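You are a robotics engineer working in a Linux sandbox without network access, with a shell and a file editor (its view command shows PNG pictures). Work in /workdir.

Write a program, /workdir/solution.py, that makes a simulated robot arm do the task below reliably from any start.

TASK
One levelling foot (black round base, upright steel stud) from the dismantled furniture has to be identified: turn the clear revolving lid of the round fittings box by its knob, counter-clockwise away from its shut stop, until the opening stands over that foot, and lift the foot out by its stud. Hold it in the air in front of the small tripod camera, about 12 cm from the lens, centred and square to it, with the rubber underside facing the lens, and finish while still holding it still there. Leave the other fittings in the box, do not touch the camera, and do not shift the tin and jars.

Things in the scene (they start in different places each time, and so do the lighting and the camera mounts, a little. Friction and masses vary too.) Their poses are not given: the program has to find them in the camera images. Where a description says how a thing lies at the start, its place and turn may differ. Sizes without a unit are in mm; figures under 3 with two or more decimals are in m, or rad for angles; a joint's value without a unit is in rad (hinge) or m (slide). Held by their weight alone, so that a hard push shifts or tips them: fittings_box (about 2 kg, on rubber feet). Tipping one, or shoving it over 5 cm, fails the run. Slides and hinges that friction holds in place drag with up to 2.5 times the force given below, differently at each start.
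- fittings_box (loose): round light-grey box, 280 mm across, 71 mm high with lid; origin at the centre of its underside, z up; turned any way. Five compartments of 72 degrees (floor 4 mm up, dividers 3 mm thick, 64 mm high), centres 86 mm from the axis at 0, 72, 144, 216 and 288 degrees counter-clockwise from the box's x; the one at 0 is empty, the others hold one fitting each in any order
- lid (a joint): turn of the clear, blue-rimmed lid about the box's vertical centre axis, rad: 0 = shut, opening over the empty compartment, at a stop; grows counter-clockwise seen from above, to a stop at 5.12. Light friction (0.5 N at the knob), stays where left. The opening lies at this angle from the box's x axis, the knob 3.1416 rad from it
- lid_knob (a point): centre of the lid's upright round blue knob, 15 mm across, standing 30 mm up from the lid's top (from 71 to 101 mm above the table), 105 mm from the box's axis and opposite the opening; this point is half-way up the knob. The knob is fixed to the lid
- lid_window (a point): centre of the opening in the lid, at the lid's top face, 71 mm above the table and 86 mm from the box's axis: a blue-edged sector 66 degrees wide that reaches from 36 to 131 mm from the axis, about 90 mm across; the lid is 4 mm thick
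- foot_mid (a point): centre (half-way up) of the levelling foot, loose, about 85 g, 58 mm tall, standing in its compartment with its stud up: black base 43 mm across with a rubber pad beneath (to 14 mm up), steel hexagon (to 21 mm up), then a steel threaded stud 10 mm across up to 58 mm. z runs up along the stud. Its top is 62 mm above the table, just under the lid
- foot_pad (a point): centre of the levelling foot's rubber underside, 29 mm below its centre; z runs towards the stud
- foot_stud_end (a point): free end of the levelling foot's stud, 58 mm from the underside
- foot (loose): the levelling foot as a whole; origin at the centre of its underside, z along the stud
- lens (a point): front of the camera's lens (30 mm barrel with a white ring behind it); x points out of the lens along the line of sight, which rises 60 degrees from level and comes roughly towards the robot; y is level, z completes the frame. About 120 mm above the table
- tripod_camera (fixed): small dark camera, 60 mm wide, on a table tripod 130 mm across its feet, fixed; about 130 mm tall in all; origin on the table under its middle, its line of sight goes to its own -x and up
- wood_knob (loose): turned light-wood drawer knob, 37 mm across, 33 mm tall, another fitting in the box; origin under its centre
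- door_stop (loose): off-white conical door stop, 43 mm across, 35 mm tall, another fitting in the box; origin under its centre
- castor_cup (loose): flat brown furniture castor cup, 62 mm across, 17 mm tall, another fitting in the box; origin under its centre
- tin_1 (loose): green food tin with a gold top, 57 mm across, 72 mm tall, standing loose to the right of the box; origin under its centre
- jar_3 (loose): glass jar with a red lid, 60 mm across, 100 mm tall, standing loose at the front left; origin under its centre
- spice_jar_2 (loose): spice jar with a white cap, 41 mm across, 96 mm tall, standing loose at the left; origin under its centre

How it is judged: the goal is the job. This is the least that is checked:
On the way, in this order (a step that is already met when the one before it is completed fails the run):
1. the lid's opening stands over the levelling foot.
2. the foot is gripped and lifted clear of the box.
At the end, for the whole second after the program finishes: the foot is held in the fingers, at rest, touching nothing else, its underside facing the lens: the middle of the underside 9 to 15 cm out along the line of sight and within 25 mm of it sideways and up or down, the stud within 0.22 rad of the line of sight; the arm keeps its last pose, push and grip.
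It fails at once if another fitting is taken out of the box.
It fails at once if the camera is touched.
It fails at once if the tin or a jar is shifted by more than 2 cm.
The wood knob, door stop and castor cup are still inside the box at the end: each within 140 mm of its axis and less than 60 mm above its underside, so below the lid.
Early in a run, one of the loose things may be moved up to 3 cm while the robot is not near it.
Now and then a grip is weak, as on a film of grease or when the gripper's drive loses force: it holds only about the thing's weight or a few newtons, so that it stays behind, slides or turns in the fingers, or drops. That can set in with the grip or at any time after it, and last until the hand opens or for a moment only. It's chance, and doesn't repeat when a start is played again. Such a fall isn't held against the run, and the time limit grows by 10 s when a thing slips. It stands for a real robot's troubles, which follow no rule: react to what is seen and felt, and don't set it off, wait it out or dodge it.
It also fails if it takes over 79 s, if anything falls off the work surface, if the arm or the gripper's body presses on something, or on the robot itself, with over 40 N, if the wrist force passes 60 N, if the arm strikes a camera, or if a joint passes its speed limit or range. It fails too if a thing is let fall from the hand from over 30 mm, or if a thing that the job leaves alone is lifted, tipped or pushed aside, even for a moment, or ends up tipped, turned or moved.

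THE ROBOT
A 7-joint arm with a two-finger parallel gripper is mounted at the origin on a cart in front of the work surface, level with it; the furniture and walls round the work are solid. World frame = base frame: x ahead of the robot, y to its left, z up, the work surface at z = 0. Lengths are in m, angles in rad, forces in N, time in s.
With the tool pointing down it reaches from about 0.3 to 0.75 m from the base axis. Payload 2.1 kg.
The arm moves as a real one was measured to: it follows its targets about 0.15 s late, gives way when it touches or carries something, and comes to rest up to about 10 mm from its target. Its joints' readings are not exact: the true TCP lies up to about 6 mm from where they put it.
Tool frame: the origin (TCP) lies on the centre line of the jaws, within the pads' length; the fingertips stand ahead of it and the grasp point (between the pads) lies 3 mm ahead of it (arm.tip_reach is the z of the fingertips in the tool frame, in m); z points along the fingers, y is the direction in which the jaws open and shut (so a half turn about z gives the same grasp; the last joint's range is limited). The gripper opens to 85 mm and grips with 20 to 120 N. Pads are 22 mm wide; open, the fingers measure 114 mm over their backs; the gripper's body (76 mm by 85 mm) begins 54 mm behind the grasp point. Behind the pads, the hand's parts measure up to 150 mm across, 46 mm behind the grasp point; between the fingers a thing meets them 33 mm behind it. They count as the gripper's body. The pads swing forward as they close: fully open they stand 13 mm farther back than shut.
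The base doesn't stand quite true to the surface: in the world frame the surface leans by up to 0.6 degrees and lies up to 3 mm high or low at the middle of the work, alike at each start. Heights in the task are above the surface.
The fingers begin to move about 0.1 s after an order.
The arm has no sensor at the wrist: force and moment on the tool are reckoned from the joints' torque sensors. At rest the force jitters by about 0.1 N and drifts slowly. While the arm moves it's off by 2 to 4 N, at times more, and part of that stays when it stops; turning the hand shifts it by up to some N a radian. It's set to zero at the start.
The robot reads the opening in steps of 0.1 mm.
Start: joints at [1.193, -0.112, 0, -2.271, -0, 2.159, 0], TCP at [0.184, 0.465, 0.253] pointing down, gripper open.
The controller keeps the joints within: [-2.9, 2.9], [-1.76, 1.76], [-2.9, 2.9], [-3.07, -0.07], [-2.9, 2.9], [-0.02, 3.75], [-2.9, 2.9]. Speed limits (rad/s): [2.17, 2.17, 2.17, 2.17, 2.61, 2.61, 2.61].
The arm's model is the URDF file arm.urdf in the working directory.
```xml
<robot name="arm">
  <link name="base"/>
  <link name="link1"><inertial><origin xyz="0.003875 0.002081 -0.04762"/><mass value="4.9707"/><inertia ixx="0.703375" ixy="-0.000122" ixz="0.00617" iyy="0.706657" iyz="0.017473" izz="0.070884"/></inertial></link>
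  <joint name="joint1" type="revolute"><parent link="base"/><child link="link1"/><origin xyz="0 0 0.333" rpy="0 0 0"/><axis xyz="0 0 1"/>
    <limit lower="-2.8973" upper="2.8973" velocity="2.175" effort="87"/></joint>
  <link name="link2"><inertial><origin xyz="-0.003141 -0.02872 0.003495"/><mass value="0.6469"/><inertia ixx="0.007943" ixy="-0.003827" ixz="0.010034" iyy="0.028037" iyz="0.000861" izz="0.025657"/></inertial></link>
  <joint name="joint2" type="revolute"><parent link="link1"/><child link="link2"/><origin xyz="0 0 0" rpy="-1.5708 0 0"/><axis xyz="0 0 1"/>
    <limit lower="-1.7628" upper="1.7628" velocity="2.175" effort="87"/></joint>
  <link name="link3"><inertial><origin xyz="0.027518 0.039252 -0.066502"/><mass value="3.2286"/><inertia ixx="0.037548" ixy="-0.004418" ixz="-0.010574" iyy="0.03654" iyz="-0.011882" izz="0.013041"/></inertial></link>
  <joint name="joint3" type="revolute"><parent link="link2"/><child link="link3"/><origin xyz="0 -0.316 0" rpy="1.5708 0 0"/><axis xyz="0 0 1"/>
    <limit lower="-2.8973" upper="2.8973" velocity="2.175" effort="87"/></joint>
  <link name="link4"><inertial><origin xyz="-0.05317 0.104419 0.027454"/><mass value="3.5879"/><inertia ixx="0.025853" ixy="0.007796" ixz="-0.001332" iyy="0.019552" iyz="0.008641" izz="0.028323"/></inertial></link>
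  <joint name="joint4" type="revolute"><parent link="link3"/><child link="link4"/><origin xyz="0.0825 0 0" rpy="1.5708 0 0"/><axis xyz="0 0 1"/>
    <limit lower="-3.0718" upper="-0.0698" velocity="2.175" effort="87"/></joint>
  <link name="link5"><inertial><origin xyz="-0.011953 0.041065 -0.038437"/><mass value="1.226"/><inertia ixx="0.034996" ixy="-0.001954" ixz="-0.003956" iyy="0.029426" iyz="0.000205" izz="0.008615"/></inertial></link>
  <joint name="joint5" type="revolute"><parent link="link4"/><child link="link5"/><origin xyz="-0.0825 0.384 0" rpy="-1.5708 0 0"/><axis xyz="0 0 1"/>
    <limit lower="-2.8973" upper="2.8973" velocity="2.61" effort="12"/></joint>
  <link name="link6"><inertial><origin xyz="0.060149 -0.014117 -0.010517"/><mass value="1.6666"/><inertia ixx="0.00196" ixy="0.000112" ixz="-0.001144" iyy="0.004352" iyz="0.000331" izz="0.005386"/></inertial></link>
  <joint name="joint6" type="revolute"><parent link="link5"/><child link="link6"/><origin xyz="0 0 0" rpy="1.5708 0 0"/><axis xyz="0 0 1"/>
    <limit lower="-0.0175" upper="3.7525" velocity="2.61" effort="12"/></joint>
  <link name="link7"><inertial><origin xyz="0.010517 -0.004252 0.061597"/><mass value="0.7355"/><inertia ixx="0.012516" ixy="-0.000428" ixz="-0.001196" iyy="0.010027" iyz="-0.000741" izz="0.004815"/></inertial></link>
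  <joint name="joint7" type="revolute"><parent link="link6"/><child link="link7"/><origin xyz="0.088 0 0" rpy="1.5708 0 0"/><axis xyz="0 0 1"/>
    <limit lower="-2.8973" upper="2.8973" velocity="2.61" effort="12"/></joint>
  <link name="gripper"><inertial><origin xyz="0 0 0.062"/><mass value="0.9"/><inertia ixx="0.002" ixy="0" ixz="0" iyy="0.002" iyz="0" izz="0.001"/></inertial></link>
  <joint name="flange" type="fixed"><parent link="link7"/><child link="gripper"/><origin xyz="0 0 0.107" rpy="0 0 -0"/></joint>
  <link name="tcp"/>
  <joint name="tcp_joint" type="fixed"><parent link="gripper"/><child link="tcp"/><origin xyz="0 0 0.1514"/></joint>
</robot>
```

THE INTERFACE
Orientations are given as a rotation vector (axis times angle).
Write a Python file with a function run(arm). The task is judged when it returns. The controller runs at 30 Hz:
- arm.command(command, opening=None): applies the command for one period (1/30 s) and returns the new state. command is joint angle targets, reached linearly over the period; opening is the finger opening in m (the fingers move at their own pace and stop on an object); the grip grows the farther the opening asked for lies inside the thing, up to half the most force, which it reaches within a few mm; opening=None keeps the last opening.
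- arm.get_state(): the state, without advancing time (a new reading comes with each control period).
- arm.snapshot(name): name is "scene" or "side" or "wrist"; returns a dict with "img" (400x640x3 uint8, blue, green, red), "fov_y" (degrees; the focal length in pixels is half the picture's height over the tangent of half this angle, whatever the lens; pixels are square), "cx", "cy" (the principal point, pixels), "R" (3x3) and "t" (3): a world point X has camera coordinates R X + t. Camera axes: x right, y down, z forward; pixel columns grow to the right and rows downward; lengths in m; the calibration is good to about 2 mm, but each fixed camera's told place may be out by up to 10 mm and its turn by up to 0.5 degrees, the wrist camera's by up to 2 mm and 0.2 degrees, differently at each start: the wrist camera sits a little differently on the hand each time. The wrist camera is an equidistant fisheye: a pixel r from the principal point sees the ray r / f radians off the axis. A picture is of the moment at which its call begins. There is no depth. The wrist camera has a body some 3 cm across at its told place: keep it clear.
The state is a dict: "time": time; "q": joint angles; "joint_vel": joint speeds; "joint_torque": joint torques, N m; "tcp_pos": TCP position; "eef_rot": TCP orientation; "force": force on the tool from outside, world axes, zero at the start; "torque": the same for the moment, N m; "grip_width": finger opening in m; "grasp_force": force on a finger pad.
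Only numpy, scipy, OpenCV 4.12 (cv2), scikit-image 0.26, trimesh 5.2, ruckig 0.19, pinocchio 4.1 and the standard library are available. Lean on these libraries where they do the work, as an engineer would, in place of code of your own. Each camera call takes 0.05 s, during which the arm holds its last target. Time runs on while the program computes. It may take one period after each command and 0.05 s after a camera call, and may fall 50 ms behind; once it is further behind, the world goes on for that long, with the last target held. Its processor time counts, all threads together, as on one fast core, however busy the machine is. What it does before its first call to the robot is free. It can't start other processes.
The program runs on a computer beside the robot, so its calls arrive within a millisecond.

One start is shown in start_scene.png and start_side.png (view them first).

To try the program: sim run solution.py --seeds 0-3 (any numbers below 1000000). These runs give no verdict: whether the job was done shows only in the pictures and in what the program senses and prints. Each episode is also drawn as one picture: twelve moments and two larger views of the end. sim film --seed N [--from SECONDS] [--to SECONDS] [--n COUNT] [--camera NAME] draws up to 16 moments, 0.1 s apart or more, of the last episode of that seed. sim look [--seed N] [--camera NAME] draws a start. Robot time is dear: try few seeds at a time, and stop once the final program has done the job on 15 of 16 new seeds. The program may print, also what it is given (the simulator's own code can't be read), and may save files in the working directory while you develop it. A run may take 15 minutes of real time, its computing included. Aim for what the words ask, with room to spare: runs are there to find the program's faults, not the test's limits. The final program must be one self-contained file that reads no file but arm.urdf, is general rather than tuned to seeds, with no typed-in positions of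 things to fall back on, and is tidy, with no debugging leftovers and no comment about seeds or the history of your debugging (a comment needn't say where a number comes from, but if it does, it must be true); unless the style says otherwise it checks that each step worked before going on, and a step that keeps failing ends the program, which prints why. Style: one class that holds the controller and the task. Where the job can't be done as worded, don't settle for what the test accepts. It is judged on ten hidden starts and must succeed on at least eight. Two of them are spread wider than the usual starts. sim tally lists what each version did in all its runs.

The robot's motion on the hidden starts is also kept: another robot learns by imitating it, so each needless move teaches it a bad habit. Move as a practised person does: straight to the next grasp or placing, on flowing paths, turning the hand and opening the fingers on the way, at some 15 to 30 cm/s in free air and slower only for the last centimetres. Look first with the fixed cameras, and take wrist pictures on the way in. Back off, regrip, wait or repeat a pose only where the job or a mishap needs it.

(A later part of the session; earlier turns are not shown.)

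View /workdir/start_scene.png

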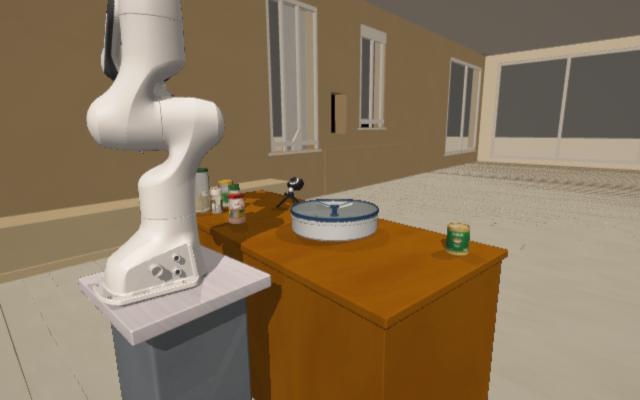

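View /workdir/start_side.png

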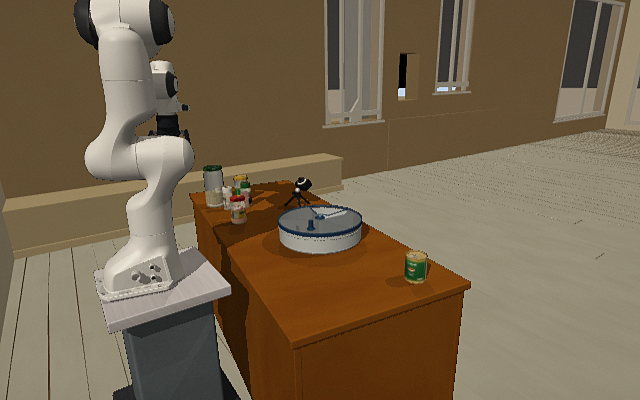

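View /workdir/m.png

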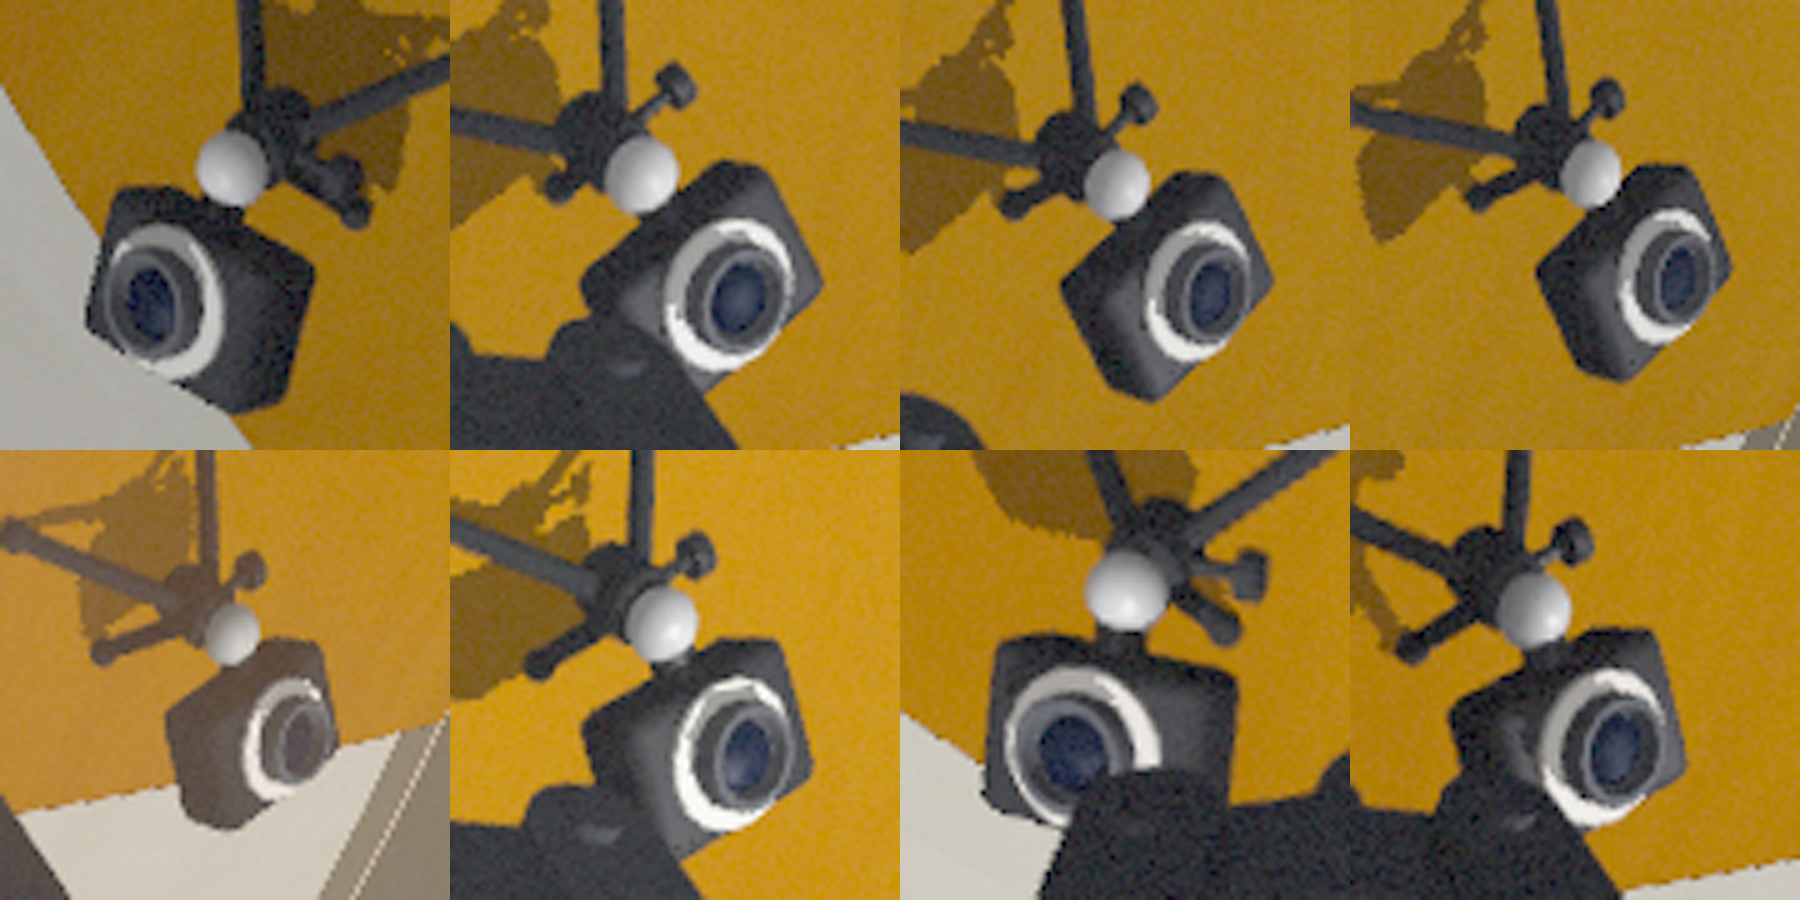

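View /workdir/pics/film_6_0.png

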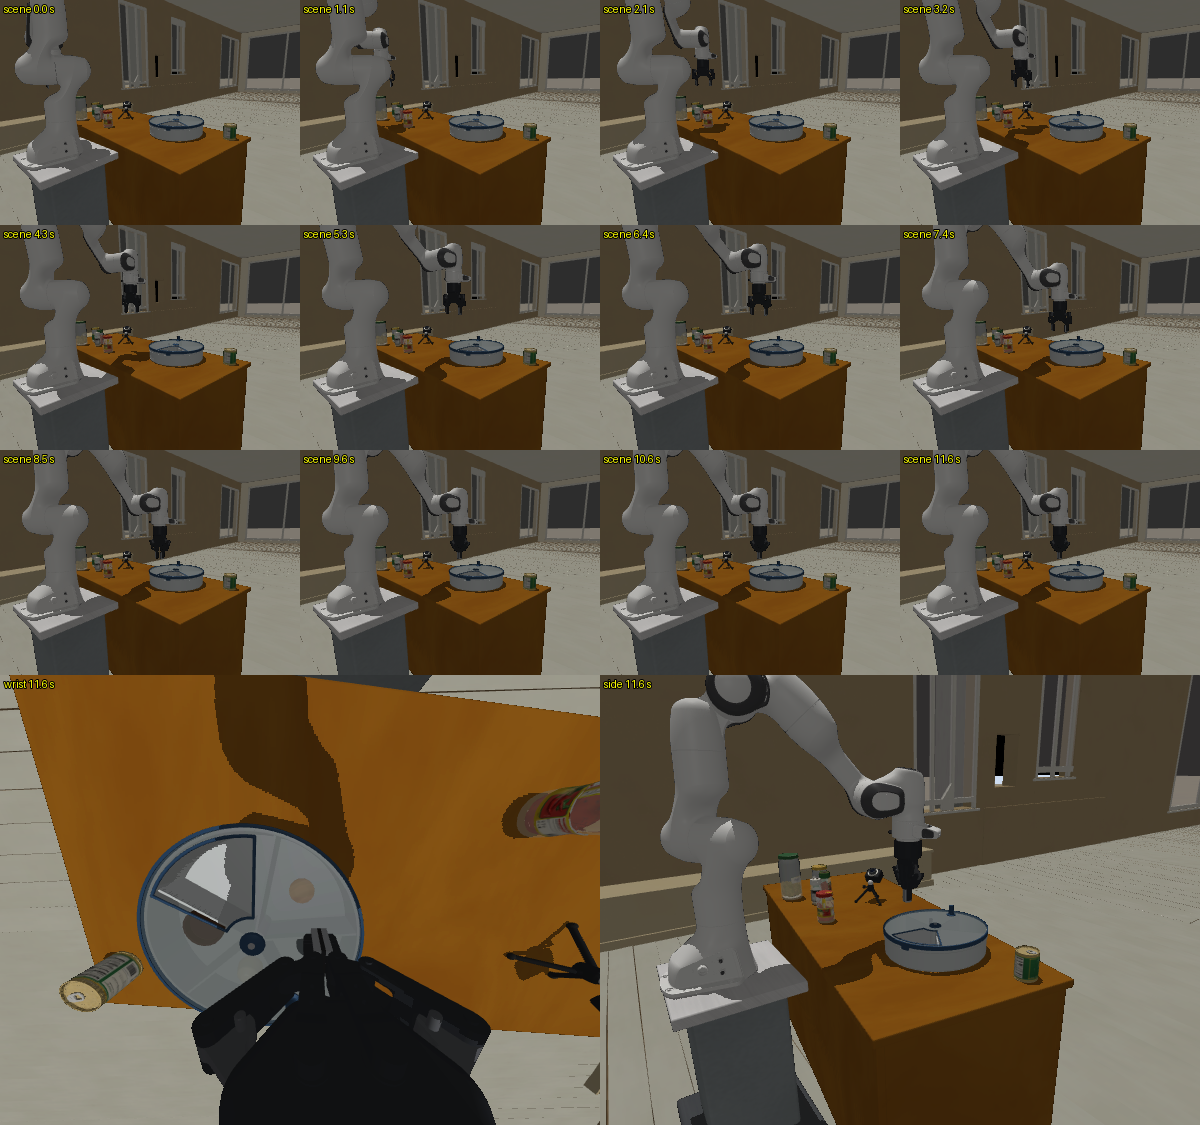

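```bash
cd /workdir; cat > dev/cam.py <<'E'
import cv2,numpy as np,pickle,glob
np.set_printoptions(precision=4,suppress=True,linewidth=150)
def foc(c): return 200/np.tan(np.radians(c['fov_y']/2))
def org(c): return -np.array(c['R']).T@c['t']
def proj(c,X,fish=True):
    P=X@np.array(c['R']).T+c['t'];r=np.hypot(P[...,0],P[...,1])+1e-12
    k=np.arctan2(r,P[...,2])/r if fish else 1/P[...,2]
    return P[...,:2]*k[...,None]*foc(c)+[c['cx'],c['cy']]
def ray(c,uv,fish=True):
    p=(np.array(uv,float)-[c['cx'],c['cy']])/foc(c);r=np.linalg.norm(p)
    d=np.r_[p/r*np.sin(r),np.cos(r)] if fish else np.r_[p,1]/np.hypot(r,1)
    return np.array(c['R']).T@d
def tri(obs):
    A=0;b=0
    for c,uv in obs:
        d=ray(c,uv);M=np.eye(3)-np.outer(d,d);A=A+M;b=b+M@org(c)
    X=np.linalg.solve(A,b);return X,np.array([proj(c,X)-uv for c,uv in obs]).round(1).tolist()
def rect(c,ctr,z,h=.16,res=.001,fish=True):
    g=np.arange(-h,h,res);X=np.stack([ctr[0]+g[None]+0*g[:,None],ctr[1]+g[:,None]+0*g[None],np.full((len(g),)*2,z)],-1)
    return cv2.remap(c['img'],proj(c,X,fish).astype('f4'),None,cv2.INTER_LINEAR)
E
cat > dev/t2.py <<'E'
from cam import *
fs=sorted(glob.glob('data/fly*'))
W=[w[1] for w in pickle.load(open(fs[0],'rb'))[1]]
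V={0:(75,275),6:(540,285),7:(570,270),8:(590,270)}
lab=dict(ball=[(232,168),(192,175),(217,185),(241,174)],glass=[(150,305),(288,298),(310,293),(328,277)],ring=[(163,302),(280,295),(298,291),(317,277)],screw=[(343,178),(226,85),(239,103),(257,97)],f3=[(355,213),(110,188),(115,205),(128,198)])
for k,l in lab.items(): print(k,*tri([(W[i],np.array(V[i])-45+(np.array(p)+.5)/5-.5) for i,p in zip(V,l)]))
def crop(im,u,v,h=75,k=4):
    im=cv2.copyMakeBorder(im,h,h,h,h,0);return cv2.resize(im[v:v+2*h,u:u+2*h],None,fx=k,fy=k,interpolation=cv2.INTER_CUBIC)
c=[crop(W[b]['img'],u,v) for b,u,v in[(0,90,255),(3,330,310),(8,575,255)]]
r=[cv2.resize(rect(W[i],(.5,-.23),.071,res=.0005),(600,600)) for i in(6,8,11)]
cv2.imwrite('m.png',(255*(np.vstack([np.hstack(c),np.hstack(r)])/255)**.7).astype('u1'))
E
python dev/t2.py
```

View /workdir/m.png

```text
ball [0.5902 0.3012 0.0718] [[4.8, -7.8], [1.4, 0.6], [1.4, 2.7], [1.2, 4.1]]
glass [0.6065 0.3139 0.1133] [[4.9, -8.3], [1.8, 0.5], [1.4, 2.7], [1.2, 4.2]]
ring [0.6094 0.3158 0.1077] [[4.8, -7.9], [1.4, 0.4], [1.6, 2.8], [1.2, 3.9]]
screw [0.5742 0.3238 0.053 ] [[4.8, -8.1], [1.4, 0.6], [1.2, 2.7], [1.4, 4.0]]
f3 [0.6397 0.335  0.0003] [[4.3, -7.3], [1.1, 0.5], [1.1, 2.6], [1.3, 3.8]]
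```

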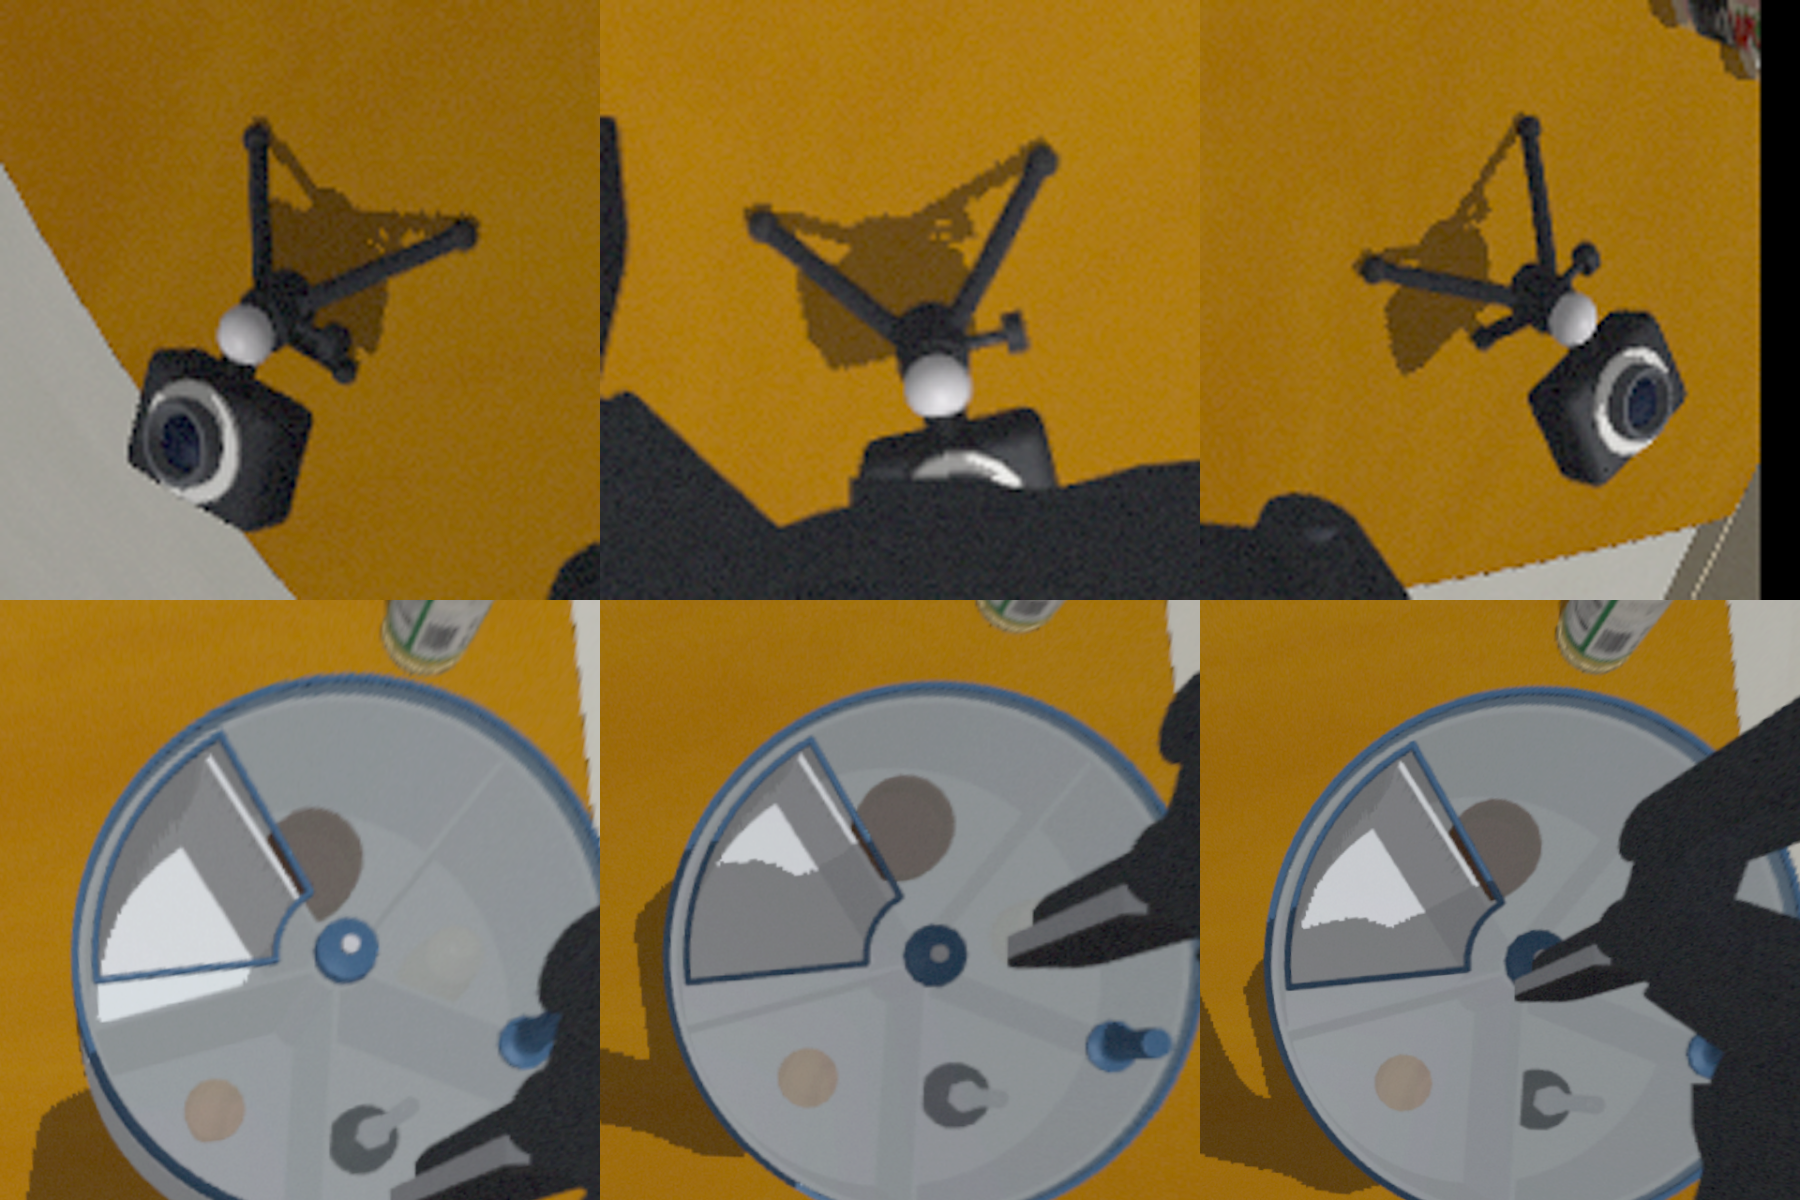

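```bash
cd /workdir; cat > dev/t3.py <<'E'
from cam import *
fs=sorted(glob.glob('data/fly*'))
def blue(im):
    f=im.astype('f4');return (f[...,0]-f[...,2])/(f[...,0]+f[...,2]+20)
rows=[]
for f in fs:
    D,W,_,_=pickle.load(open(f,'rb'))
    rows.append(np.hstack([np.clip(blue(c['img'])*600,0,255) for c in(D['scene'],D['side'],W[7][1])]))
cv2.imwrite('m.png',cv2.applyColorMap(np.vstack(rows).astype('u1'),cv2.COLORMAP_TURBO))
from scipy.spatial.transform import Rotation as Rot
for s,c in W:
    R=Rot.from_rotvec(s['eef_rot']).as_matrix();print(round(s['time'],2),R.T@(org(c)-s['tcp_pos']),Rot.from_matrix(c['R']@R).as_rotvec())
E
python dev/t3.py
```

View /workdir/m.png

```text
0.9 [-0.0826  0.0152 -0.1203] [ 0.256  -0.2586  1.5555]
1.35 [-0.0826  0.0152 -0.1203] [ 0.256  -0.2586  1.5555]
2.17 [-0.0826  0.0152 -0.1203] [ 0.256  -0.2586  1.5555]
2.92 [-0.0826  0.0152 -0.1203] [ 0.256  -0.2586  1.5555]
3.3 [-0.0826  0.0152 -0.1203] [ 0.256  -0.2586  1.5555]
4.08 [-0.0826  0.0152 -0.1203] [ 0.256  -0.2586  1.5555]
4.83 [-0.0826  0.0152 -0.1203] [ 0.256  -0.2586  1.5555]
5.22 [-0.0826  0.0152 -0.1203] [ 0.256  -0.2586  1.5555]
6.0 [-0.0826  0.0152 -0.1203] [ 0.256  -0.2586  1.5555]
6.55 [-0.0826  0.0152 -0.1203] [ 0.256  -0.2586  1.5555]
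6.83 [-0.0826  0.0152 -0.1203] [ 0.256  -0.2586  1.5555]
7.52 [-0.0826  0.0152 -0.1203] [ 0.256  -0.2586  1.5555]
8.4 [-0.0826  0.0152 -0.1203] [ 0.256  -0.2587  1.5555]
9.28 [-0.0826  0.0152 -0.1203] [ 0.256  -0.2586  1.5555]
10.17 [-0.0826  0.0152 -0.1203] [ 0.256  -0.2586  1.5555]
```

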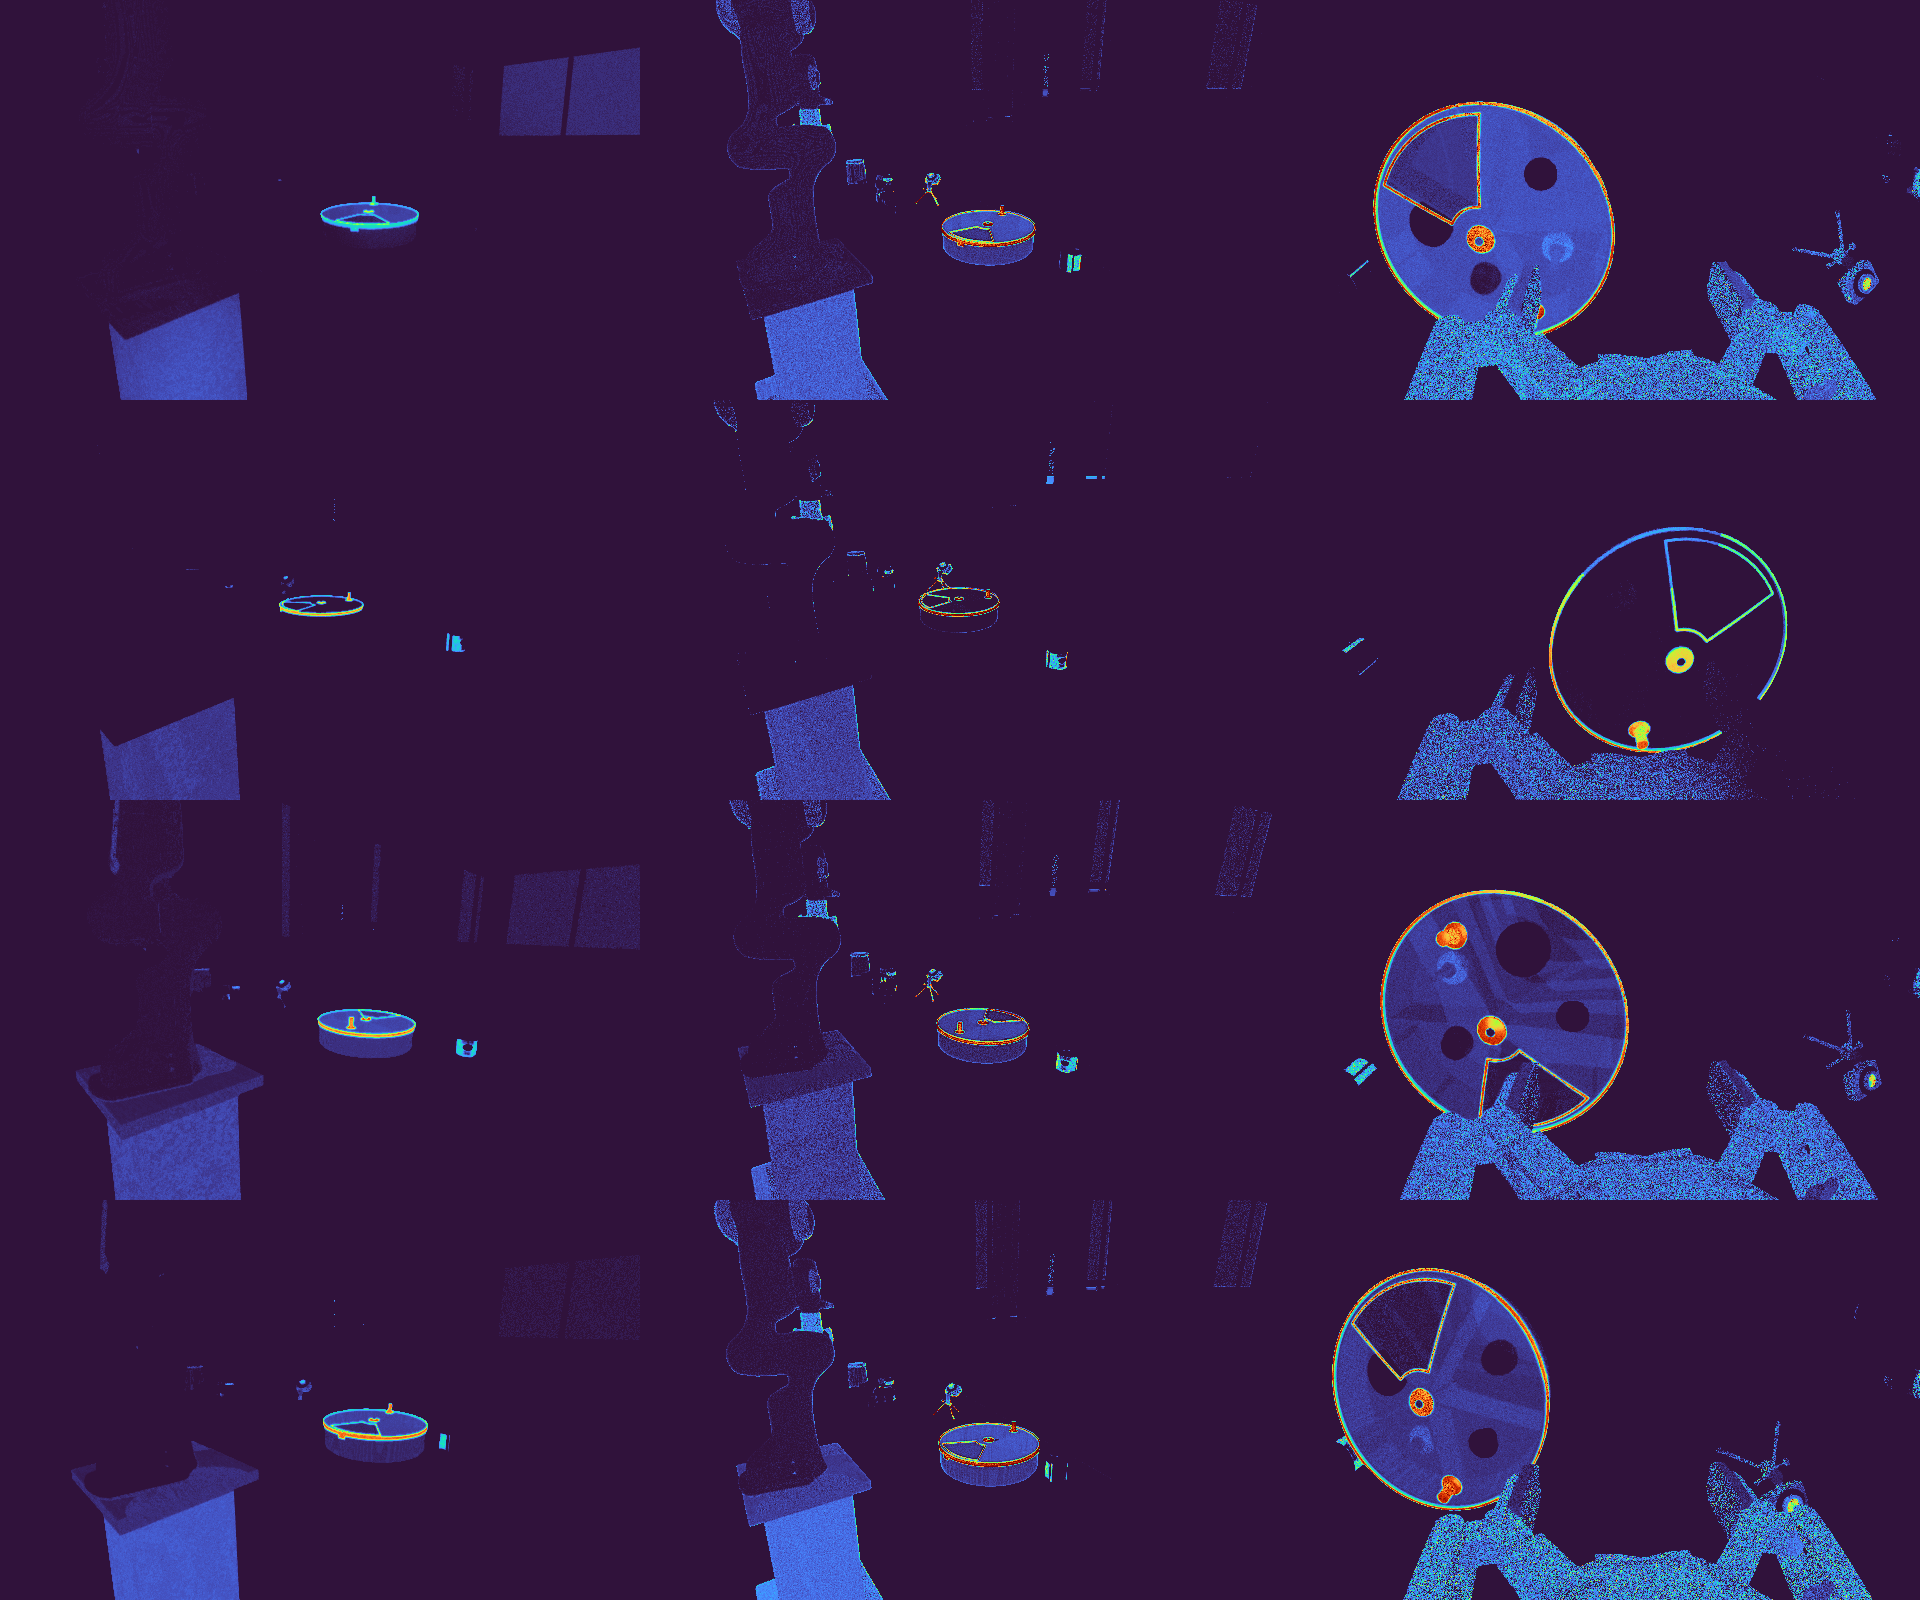

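```bash
cd /workdir; cat > dev/t4.py <<'E'
from cam import *
from scipy.optimize import least_squares
from scipy.spatial import cKDTree
from scipy.signal import fftconvolve
fs=sorted(glob.glob('data/fly*'))
def ridge(im):
    f=cv2.GaussianBlur(im.astype('f4'),(0,0),.7);b=np.maximum((f[...,0]-f[...,2])/(f[...,0]+f[...,2]+40),-.03)
    return cv2.morphologyEx(b,cv2.MORPH_TOPHAT,np.ones((15,15),'u1'))
def rays(c,uv):
    p=(uv-[c['cx'],c['cy']])/foc(c);r=np.linalg.norm(p,axis=1,keepdims=True)
    return np.c_[p/r*np.sin(r),np.cos(r)]@np.array(c['R'])
def res(x,g,o,d):
    def pl(z):
        P=o[:2]+d[:,:2]*((z-o[2])/d[:,2:])-x[:2];return np.hypot(*P.T),np.abs((np.arctan2(P[:,1],P[:,0])-x[3]+np.pi)%(2*np.pi)-np.pi)
    r,a=pl(x[2]+g[4]);e0=r-g[0]
    r,a=pl(x[2]);big=1
    E=np.array([e0,np.where(a<.58,r-g[1],big),np.where(a<.58,r-g[2],big),np.where((r>.035)&(r<.132)&(a<1.5),r*np.sin(a-.576)-g[3],big)])
    return np.clip(E[np.abs(E).argmin(0),np.arange(len(r))],-.012,.012)
g=np.array([.1425,.132,.035,0,-.002])
allv=[]
for f in fs:
    D,W,_,_=pickle.load(open(f,'rb'));print(f)
    c=dict(W[8][1]);c['img']=ridge(c['img']);m=rect(c,(.5,-.15),.07,.4,.002)
    k=np.zeros((161,161),'f4');cv2.circle(k,(80,80),71,1,2);s=fftconvolve(m,k,'same');j,i=np.unravel_index(s.argmax(),s.shape)
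    x=np.array([.1+i*.002,-.55+j*.002,.071,0])
    for n in [8,4,5,6,7,8,9,10,11,12]:
        s,c=W[n];v,u=np.nonzero(ridge(c['img'])>.1);d=rays(c,np.c_[u,v]);d=d[d[:,2]<-.2];o=org(c)
        if n==8: x[3]=min(np.arange(0,6.28,.03),key=lambda t:np.abs(res(np.r_[x[:3],t],g,o,d)).sum())
        y=least_squares(res,x,args=(g,o,d),loss='cauchy',f_scale=.004,x_scale=[1,1,1,10]).x
        y=least_squares(res,y,args=(g,o,d),loss='cauchy',f_scale=.002,x_scale=[1,1,1,10]).x
        if n==8:x=y
        if n>6:allv.append((y,o,d[::3]))
        print(n,y,np.abs(s['joint_vel']).max().round(2),o)
def R(p): return np.concatenate([res(p[4+4*i:8+4*i],np.r_[p[0],.132,p[1:4]],o,d) for i,(y,o,d) in enumerate(allv)])
print(least_squares(R,np.r_[g[0],g[2:],np.concatenate([a[0] for a in allv])],loss='cauchy',f_scale=.002,max_nfev=30).x[:12])
E
python dev/t4.py
```

```text
data/fly_1799216518036113155.pkl
8 [ 0.5179 -0.2008  0.0722  3.6069] 0.0 [ 0.3926 -0.1326  0.3618]
4 [ 0.5247 -0.1957  0.0785  3.6075] 0.28 [0.3703 0.1023 0.3709]
5 [ 0.5237 -0.197   0.0777  3.6075] 0.0 [0.3787 0.0647 0.3691]
6 [ 0.5221 -0.1978  0.0771  3.6081] 0.47 [0.3854 0.0044 0.3657]
7 [ 0.5196 -0.2005  0.0736  3.6068] 0.51 [ 0.3867 -0.0797  0.3644]
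8 [ 0.5179 -0.2008  0.0722  3.6069] 0.0 [ 0.3926 -0.1326  0.3618]
9 [ 0.5179 -0.2002  0.0721  3.6077] 0.36 [ 0.3928 -0.1323  0.3452]
10 [ 0.5182 -0.1987  0.072   3.6102] 0.36 [ 0.3928 -0.1323  0.3052]
11 [ 0.5184 -0.1974  0.0722  3.6108] 0.0 [ 0.3955 -0.1333  0.273 ]
12 [ 0.5184 -0.1973  0.0723  3.6109] 0.0 [ 0.3955 -0.1333  0.273 ]
data/fly_1799216518056521449.pkl
8 [0.5502 0.0164 0.0688 2.7435] 0.0 [ 0.3926 -0.1326  0.3618]
4 [0.5578 0.0176 0.0736 2.7387] 0.28 [0.3703 0.1023 0.3709]
5 [0.5564 0.0168 0.0728 2.7386] 0.0 [0.3787 0.0647 0.3691]
6 [0.5546 0.0165 0.0714 2.7427] 0.47 [0.3854 0.0044 0.3657]
7 [0.5521 0.0161 0.07   2.7462] 0.5 [ 0.3867 -0.0797  0.3644]
8 [0.5502 0.0164 0.0688 2.7435] 0.0 [ 0.3926 -0.1326  0.3618]
9 [0.5501 0.0171 0.0686 2.7439] 0.36 [ 0.3928 -0.1323  0.3451]
10 [0.55   0.0189 0.0689 2.7467] 0.36 [ 0.3928 -0.1323  0.3052]
11 [0.5498 0.0202 0.0693 2.7492] 0.0 [ 0.3955 -0.1333  0.273 ]
12 [0.5498 0.0201 0.0694 2.7494] 0.0 [ 0.3955 -0.1333  0.273 ]
data/fly_1799216519154196755.pkl
8 [ 0.5078 -0.1865  0.0723  0.2854] 0.0 [ 0.3926 -0.1326  0.3618]
4 [ 0.5142 -0.1824  0.0776  0.2684] 0.28 [0.3703 0.1023 0.3709]
5 [ 0.5133 -0.1835  0.077   0.2732] 0.0 [0.3787 0.0647 0.3691]
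6 [ 0.5118 -0.1844  0.0762  0.2744] 0.47 [0.3854 0.0044 0.3657]
7 [ 0.5095 -0.1864  0.0735  0.283 ] 0.5 [ 0.3867 -0.0797  0.3644]
8 [ 0.5078 -0.1865  0.0723  0.2854] 0.0 [ 0.3926 -0.1326  0.3618]
9 [ 0.5078 -0.1859  0.0722  0.2863] 0.36 [ 0.3928 -0.1323  0.3451]
10 [ 0.508  -0.1844  0.0722  0.2862] 0.36 [ 0.3928 -0.1323  0.3052]
11 [ 0.5082 -0.1832  0.0725  0.2901] 0.0 [ 0.3955 -0.1333  0.273 ]
12 [ 0.5083 -0.1831  0.0725  0.2887] 0.0 [ 0.3955 -0.1333  0.273 ]
data/fly_1799216523044760877.pkl
8 [ 0.4747 -0.2659  0.0721  3.2828] 0.0 [ 0.3926 -0.1326  0.3618]
4 [ 0.4807 -0.2621  0.0747  3.2921] 0.28 [0.3703 0.1023 0.3709]
5 [ 0.4802 -0.2619  0.0756  3.2867] 0.0 [0.3787 0.0647 0.3691]
6 [ 0.4786 -0.2647  0.0744  3.2854] 0.47 [0.3854 0.0044 0.3657]
7 [ 0.4765 -0.266   0.0732  3.2843] 0.5 [ 0.3867 -0.0797  0.3644]
8 [ 0.4747 -0.2659  0.0721  3.2828] 0.0 [ 0.3926 -0.1326  0.3618]
9 [ 0.4748 -0.2654  0.0715  3.2838] 0.36 [ 0.3928 -0.1323  0.3451]
10 [ 0.4753 -0.264   0.0714  3.2858] 0.36 [ 0.3928 -0.1323  0.3052]
11 [ 0.4756 -0.263   0.0718  3.2873] 0.0 [ 0.3955 -0.1333  0.273 ]
12 [ 0.4756 -0.263   0.0718  3.2877] 0.0 [ 0.3955 -0.1333  0.273 ]
[ 0.1423  0.0362  0.0001 -0.0009  0.5179 -0.2007  0.0716  3.6096  0.5195 -0.2003  0.0732  3.6105]
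```

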